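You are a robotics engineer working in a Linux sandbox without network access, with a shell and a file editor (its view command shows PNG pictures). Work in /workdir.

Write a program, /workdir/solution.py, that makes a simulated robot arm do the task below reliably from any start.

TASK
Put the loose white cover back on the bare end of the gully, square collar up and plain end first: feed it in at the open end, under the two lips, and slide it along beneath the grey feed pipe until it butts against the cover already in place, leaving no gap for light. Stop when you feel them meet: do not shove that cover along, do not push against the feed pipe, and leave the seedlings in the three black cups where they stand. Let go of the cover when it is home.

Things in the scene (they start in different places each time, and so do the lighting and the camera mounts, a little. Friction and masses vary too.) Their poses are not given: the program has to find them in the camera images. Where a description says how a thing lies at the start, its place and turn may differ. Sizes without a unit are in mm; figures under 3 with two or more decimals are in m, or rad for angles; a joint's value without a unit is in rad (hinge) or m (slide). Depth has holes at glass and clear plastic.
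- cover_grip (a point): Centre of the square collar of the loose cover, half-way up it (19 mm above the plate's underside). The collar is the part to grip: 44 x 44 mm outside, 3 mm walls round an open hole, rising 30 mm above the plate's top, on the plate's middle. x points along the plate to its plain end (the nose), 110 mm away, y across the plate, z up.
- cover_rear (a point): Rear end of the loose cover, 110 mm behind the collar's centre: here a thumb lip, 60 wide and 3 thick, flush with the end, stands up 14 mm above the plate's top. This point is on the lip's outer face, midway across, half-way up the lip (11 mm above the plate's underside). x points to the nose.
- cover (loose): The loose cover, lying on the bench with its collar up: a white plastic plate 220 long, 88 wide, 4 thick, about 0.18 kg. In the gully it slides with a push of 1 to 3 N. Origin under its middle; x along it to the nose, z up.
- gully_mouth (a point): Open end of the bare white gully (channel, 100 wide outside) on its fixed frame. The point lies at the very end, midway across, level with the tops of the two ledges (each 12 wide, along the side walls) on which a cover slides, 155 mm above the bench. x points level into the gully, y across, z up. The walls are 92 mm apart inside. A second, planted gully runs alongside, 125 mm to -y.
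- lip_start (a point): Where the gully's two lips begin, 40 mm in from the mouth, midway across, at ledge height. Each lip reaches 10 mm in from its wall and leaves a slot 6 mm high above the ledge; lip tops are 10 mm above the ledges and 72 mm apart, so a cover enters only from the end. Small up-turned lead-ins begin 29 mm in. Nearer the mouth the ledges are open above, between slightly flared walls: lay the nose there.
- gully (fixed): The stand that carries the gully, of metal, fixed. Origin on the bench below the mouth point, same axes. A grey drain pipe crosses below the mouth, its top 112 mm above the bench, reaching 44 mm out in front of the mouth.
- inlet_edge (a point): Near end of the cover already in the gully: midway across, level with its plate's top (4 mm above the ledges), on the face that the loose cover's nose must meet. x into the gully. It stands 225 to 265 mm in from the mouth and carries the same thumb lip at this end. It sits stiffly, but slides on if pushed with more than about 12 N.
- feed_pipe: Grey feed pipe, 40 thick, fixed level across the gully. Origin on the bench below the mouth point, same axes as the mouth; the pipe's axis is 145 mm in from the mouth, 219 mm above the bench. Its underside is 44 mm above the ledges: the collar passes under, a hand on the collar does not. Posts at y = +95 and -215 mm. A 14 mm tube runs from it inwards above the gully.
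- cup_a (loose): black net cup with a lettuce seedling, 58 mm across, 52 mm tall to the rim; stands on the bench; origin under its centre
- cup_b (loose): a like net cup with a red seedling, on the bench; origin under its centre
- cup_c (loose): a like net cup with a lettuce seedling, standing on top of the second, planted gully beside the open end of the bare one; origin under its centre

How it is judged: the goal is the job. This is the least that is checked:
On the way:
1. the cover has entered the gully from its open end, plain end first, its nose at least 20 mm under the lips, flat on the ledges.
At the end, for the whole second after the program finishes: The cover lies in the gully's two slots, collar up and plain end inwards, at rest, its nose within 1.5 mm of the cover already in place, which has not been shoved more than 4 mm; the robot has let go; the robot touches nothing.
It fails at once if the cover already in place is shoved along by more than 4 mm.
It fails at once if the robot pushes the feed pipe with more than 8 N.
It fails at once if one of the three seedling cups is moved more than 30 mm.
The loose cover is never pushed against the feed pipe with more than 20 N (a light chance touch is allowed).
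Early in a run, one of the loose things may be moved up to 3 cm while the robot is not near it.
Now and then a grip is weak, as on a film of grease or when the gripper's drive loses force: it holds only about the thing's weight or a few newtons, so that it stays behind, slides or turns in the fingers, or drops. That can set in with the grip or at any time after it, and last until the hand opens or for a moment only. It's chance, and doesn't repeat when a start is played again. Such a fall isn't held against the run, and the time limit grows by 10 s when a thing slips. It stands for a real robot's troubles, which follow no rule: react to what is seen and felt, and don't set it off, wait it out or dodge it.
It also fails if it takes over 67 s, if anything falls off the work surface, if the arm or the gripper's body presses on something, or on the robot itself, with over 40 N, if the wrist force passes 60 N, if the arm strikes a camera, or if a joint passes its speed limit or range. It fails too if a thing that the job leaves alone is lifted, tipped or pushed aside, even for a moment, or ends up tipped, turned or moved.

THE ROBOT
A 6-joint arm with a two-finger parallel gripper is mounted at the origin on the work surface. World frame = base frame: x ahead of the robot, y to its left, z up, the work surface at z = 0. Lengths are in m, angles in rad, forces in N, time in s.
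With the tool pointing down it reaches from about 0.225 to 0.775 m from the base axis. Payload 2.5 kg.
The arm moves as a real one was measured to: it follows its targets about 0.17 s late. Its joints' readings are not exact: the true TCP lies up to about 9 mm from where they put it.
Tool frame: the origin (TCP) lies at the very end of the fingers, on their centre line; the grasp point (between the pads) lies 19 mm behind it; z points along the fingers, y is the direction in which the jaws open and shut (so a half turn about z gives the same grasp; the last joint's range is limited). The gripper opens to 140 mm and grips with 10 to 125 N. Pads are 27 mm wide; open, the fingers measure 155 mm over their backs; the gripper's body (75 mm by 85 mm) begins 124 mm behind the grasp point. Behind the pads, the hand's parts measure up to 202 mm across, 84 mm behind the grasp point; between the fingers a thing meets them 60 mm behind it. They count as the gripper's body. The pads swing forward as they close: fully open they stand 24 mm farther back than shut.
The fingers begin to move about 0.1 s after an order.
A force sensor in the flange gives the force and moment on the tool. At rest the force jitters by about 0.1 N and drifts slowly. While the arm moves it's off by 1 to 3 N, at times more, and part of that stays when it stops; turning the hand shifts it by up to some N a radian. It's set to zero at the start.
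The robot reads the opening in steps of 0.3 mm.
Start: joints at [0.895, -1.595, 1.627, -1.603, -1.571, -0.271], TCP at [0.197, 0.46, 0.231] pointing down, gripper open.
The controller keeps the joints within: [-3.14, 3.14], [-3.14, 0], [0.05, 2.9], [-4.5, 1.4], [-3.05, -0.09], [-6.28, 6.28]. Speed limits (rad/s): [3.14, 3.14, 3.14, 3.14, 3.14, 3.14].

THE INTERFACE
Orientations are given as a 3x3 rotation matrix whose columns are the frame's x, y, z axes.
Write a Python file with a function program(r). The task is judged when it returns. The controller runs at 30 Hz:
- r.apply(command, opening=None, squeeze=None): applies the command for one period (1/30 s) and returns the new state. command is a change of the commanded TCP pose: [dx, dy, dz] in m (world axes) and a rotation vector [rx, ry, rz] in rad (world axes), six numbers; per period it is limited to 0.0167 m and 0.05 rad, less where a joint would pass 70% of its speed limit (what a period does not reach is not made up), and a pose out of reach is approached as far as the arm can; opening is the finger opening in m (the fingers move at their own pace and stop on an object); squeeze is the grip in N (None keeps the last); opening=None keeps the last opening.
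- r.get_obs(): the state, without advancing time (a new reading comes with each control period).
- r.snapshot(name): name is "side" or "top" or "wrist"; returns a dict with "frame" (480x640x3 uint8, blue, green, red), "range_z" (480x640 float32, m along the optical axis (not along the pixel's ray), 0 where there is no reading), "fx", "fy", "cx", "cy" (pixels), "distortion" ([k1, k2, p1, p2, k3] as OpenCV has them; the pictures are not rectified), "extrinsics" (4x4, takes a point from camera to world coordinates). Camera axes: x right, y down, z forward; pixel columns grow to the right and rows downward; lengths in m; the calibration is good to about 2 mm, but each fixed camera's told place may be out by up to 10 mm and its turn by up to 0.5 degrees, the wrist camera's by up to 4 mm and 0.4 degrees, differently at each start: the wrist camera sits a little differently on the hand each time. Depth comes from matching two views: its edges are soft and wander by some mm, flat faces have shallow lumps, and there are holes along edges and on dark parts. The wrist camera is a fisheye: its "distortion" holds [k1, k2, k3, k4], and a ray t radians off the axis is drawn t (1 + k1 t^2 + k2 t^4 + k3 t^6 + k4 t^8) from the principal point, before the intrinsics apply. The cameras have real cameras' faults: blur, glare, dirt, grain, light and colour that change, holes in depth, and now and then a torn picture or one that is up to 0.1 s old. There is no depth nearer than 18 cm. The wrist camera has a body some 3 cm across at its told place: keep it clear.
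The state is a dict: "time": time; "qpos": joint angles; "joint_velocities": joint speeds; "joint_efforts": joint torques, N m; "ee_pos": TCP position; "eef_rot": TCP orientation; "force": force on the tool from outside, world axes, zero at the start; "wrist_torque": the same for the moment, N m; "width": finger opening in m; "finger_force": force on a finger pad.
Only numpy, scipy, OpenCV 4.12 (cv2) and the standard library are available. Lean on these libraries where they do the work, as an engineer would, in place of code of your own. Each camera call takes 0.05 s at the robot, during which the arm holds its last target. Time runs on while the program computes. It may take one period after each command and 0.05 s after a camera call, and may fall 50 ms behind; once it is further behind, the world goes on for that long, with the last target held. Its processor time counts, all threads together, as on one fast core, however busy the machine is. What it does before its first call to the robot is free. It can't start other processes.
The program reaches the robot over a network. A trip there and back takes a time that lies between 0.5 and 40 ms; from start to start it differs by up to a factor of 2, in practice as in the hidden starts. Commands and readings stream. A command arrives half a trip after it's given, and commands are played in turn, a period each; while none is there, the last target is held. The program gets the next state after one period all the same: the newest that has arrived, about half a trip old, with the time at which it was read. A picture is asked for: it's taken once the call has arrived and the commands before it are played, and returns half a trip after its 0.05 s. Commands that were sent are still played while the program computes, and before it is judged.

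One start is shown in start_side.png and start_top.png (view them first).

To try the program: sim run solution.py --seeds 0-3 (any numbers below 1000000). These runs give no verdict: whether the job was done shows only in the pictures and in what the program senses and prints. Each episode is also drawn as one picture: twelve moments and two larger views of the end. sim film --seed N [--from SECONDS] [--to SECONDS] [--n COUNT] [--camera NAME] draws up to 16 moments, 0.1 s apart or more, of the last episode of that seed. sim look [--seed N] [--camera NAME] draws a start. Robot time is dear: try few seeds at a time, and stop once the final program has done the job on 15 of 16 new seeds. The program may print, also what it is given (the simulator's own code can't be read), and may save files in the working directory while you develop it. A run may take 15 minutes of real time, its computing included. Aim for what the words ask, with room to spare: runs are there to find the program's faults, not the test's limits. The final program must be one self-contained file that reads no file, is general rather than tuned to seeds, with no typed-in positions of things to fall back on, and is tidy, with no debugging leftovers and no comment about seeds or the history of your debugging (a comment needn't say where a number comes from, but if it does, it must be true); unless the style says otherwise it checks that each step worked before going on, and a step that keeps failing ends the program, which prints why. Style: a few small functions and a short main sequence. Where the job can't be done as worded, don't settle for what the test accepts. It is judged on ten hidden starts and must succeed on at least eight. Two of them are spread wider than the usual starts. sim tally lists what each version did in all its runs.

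View /workdir/start_side.png

View /workdir/start_top.png

```bash
cd /workdir; ls -la; sim --help; sim run --help; sim look --help; sim film --help; nproc; python3 -c "import cv2,scipy,numpy;print(cv2.__version__,scipy.__version__,numpy.__version__)"; python3 -c "import matplotlib"
```

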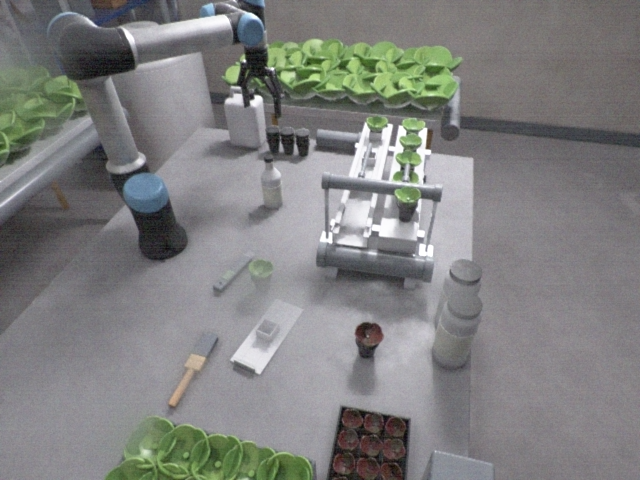

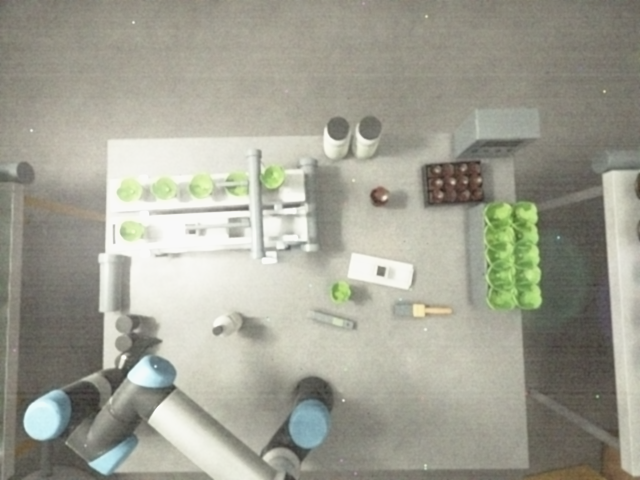

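```text
total 816
drwxr-xr-x  3 agent agent   4096 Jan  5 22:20 .
drwxr-xr-x 23 root  root    4096 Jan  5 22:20 ..
drwxr-xr-x  2 agent agent   4096 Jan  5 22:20 pics
-rw-r--r--  1 agent agent 473536 Jan  1  1970 start_side.png
-rw-r--r--  1 agent agent 345132 Jan  1  1970 start_top.png
usage: sim [-h] {run,look,film,tally} ...

positional arguments:
  {run,look,film,tally}

options:
  -h, --help            show this help message and exit
usage: sim run [-h] [--seeds SEEDS] [--film] program

positional arguments:
  program

options:
  -h, --help     show this help message and exit
  --seeds SEEDS
  --film
usage: sim look [-h] [--seed SEED] [--camera CAMERA]

options:
  -h, --help       show this help message and exit
  --seed SEED
  --camera CAMERA
usage: sim film [-h] [--seed SEED] [--from START] [--to STOP] [--n N]
                [--camera CAMERA]

options:
  -h, --help       show this help message and exit
  --seed SEED
  --from START
  --to STOP
  --n N
  --camera CAMERA
4
4.12.0 1.16.1 2.3.5
Traceback (most recent call last):
  File "<string>", line 1, in <module>
    import matplotlib
ModuleNotFoundError: No module named 'matplotlib'
```

```bash
cd /workdir; for s in 1 2 3 4 5 6; do sim look --seed $s --camera top; done; sim look --seed 1 --camera wrist; sim look --seed 1; ls pics; sim tally
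```

```text
picture: /workdir/pics/look_1.png
picture: /workdir/pics/look_2.png
picture: /workdir/pics/look_3.png
picture: /workdir/pics/look_4.png
picture: /workdir/pics/look_5.png
picture: /workdir/pics/look_6.png
picture: /workdir/pics/look_7.png
picture: /workdir/pics/look_8.png
look_1.png
look_2.png
look_3.png
look_4.png
look_5.png
look_6.png
look_7.png
look_8.png
no runs yet
```

```bash
cd /workdir; python3 -c "
import cv2,numpy as np
I=[cv2.imread(f'pics/look_{i}.png') for i in range(1,9)]
print([i.shape for i in I])
cv2.imwrite('m.png',np.vstack([np.hstack(I[0:3]),np.hstack(I[3:6])]))"
```

View /workdir/m.png

View /workdir/pics/look_7.png

```text
[(480, 640, 3), (480, 640, 3), (480, 640, 3), (480, 640, 3), (480, 640, 3), (480, 640, 3), (480, 640, 3), (480, 640, 3)]
```

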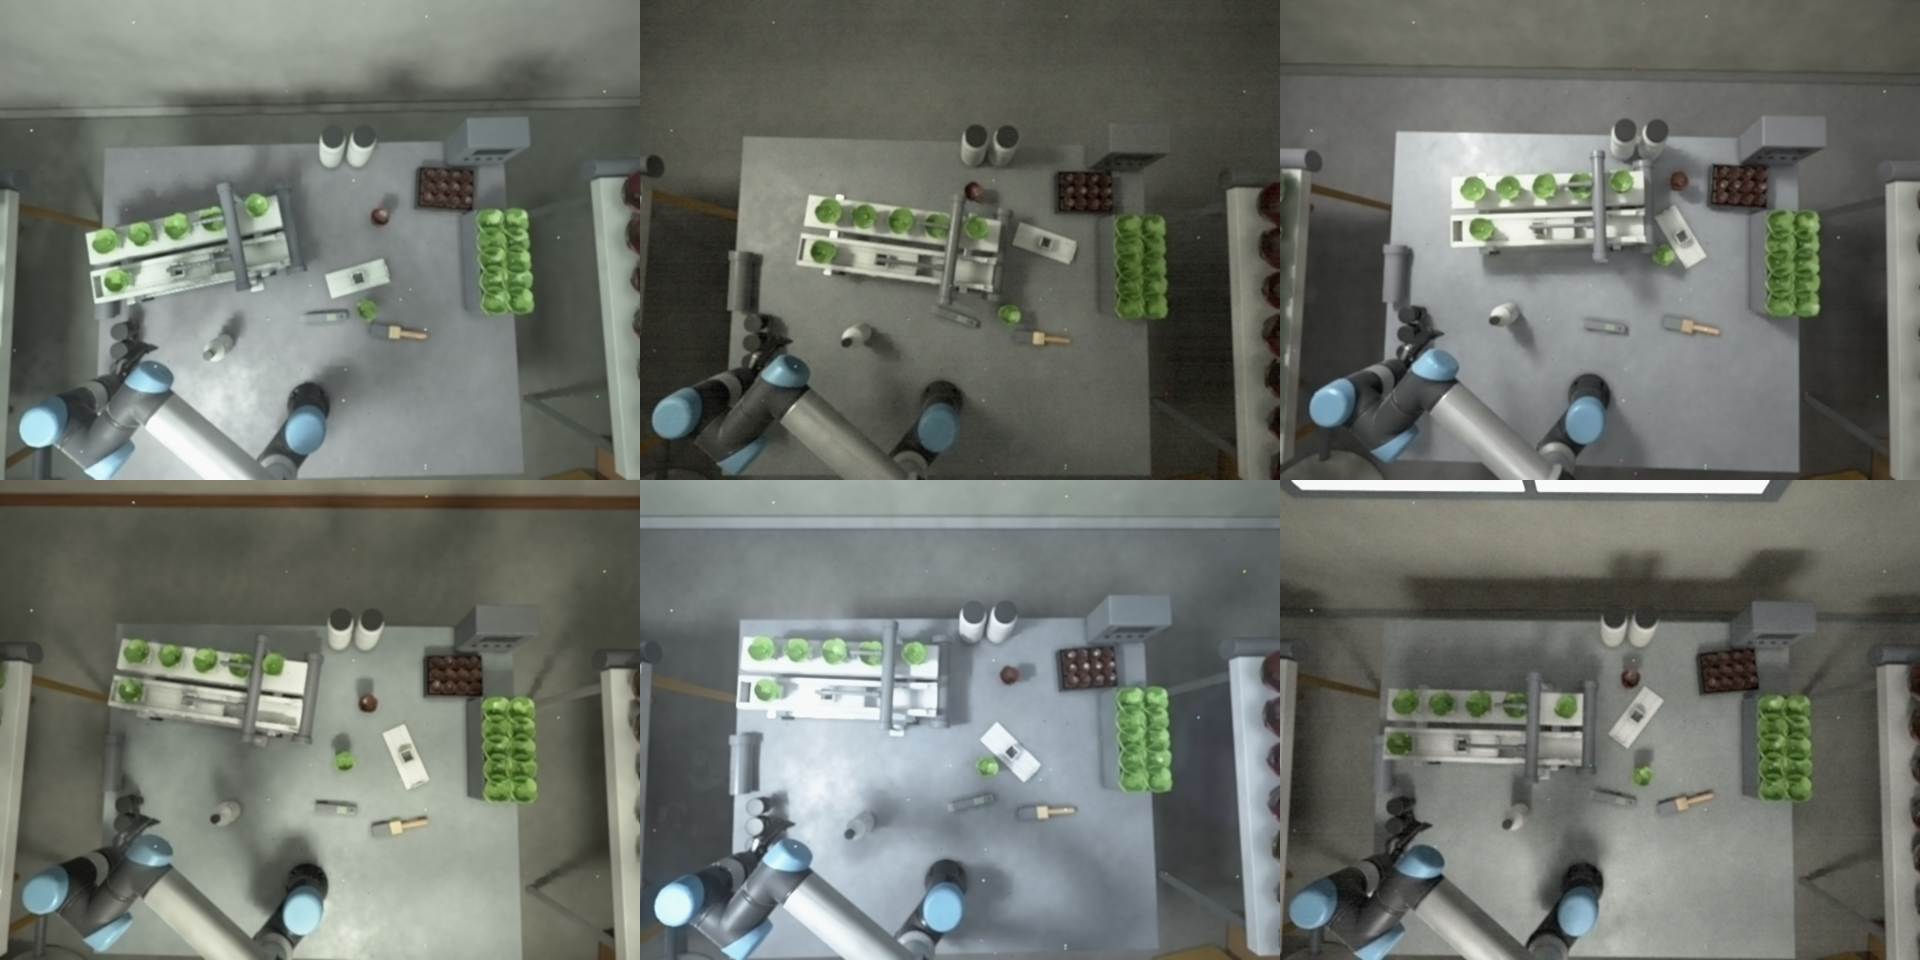

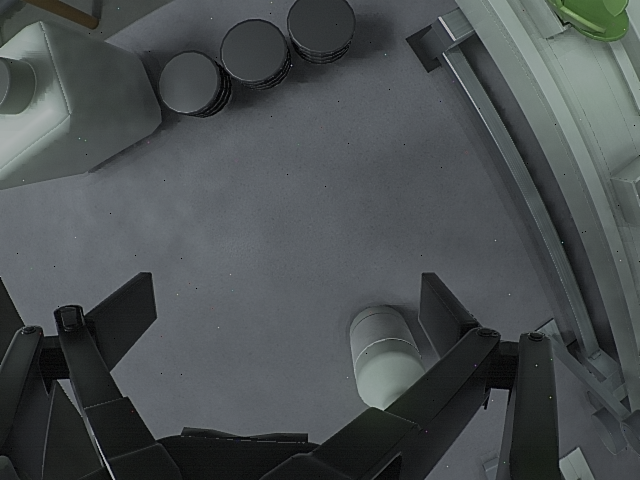

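```bash
cd /workdir; mkdir -p d; cat > p0.py <<'E'
import pickle,numpy as np,os
def program(r):
    o=r.get_obs()
    S={n:r.snapshot(n) for n in ('top','side','wrist')}
    S['top2']=r.snapshot('top')
    k=len(os.listdir('/workdir/d'))
    pickle.dump((o,S),open(f'/workdir/d/a{k}.pkl','wb'))
    np.set_printoptions(precision=4,suppress=True)
    print(o)
    for n,s in S.items(): print(n,{k:v for k,v in s.items() if k not in('frame','range_z')})
    T=np.eye(4);T[:3,:3]=o['eef_rot'];T[:3,3]=o['ee_pos']
    print(np.linalg.inv(T)@S['wrist']['extrinsics'])
E
time sim run p0.py --seeds 3; ls d
```

```text
seed 3: ran (1.52 s)
  peaks (forces smoothed over 0.04 s; joint_speed as a share of its limit): {'wrist_N': 0.02, 'joint_speed': 0.0}
  printed:
    {'time': 0.0, 'qpos': array([ 0.8947, -1.5945,  1.6272, -1.6035, -1.5708, -0.2713]), 'joint_velocities': array([-0.0005,  0.    , -0.0004,  0.001 , -0.0004, -0.    ]), 'joint_efforts': array([ -0.0012, -22.972 , -23.6833,  -2.6128,   0.025 ,  -0.0089]), 'ee_pos': array([0.1969, 0.4596, 0.2312]), 'eef_rot': array([[ 0.3938,  0.9192, -0.    ],
           [ 0.9192, -0.3938,  0.    ],
           [ 0.    , -0.    , -1.    ]]), 'force': array([0., 0., 0.]), 'wrist_torque': array([-0.0043,  0.0007,  0.0033]), 'finger_force': 0.0, 'width': 0.140007}
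    top {'fx': 349.69333333333327, 'fy': 349.48, 'cx': 320.84666666666664, 'cy': 244.40666666666667, 'distortion': array([0., 0., 0., 0., 0.]), 'extrinsics': array([[ 0.0236, -0.9986,  0.0468,  0.4807],
           [-0.9997, -0.0232,  0.0079, -0.0473],
           [-0.0068, -0.047 , -0.9989,  1.2851],
           [ 0.    ,  0.    ,  0.    ,  1.    ]])}
    side {'fx': 435.75, 'fy': 434.58, 'cx': 321.75, 'cy': 248.39, 'distortion': array([-0.0518,  0.0537,  0.0002,  0.0013, -0.0175]), 'extrinsics': array([[ 0.9725,  0.1658, -0.1639,  0.7277],
           [ 0.233 , -0.6709,  0.704 , -0.843 ],
           [ 0.0068, -0.7228, -0.691 ,  0.8904],
           [ 0.    ,  0.    ,  0.    ,  1.    ]])}
    wrist {'fx': 419.3, 'fy': 419.0, 'cx': 319.5, 'cy': 239.5, 'distortion': array([-0.012,  0.   ,  0.   ,  0.   ]), 'extrinsics': array([[ 0.9199, -0.3822, -0.0876,  0.2405],
           [-0.3921, -0.8967, -0.2053,  0.5215],
           [-0.0001,  0.2232, -0.9748,  0.4547],
           [ 0.    ,  0.    ,  0.    ,  1.    ]])}
    top2 {'fx': 349.69333333333327, 'fy': 349.48, 'cx': 320.84666666666664, 'cy': 244.40666666666667, 'distortion': array([0., 0., 0., 0., 0.]), 'extrinsics': array([[ 0.0236, -0.9986,  0.0468,  0.4807],
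           [-0.9997, -0.0232,  0.0079, -0.0473],
           [-0.0068, -0.047 , -0.9989,  1.2851],
           [ 0.    ,  0.    ,  0.    ,  1.    ]])}
    [[ 0.0019 -0.9748 -0.2232  0.074 ]
     [ 1.      0.0018  0.0004  0.0157]
     [ 0.0001 -0.2232  0.9748 -0.2235]
     [ 0.      0.      0.      1.    ]]
1 run
a0.pkl

real	0m2.890s
user	0m0.020s
sys	0m0.008s
```

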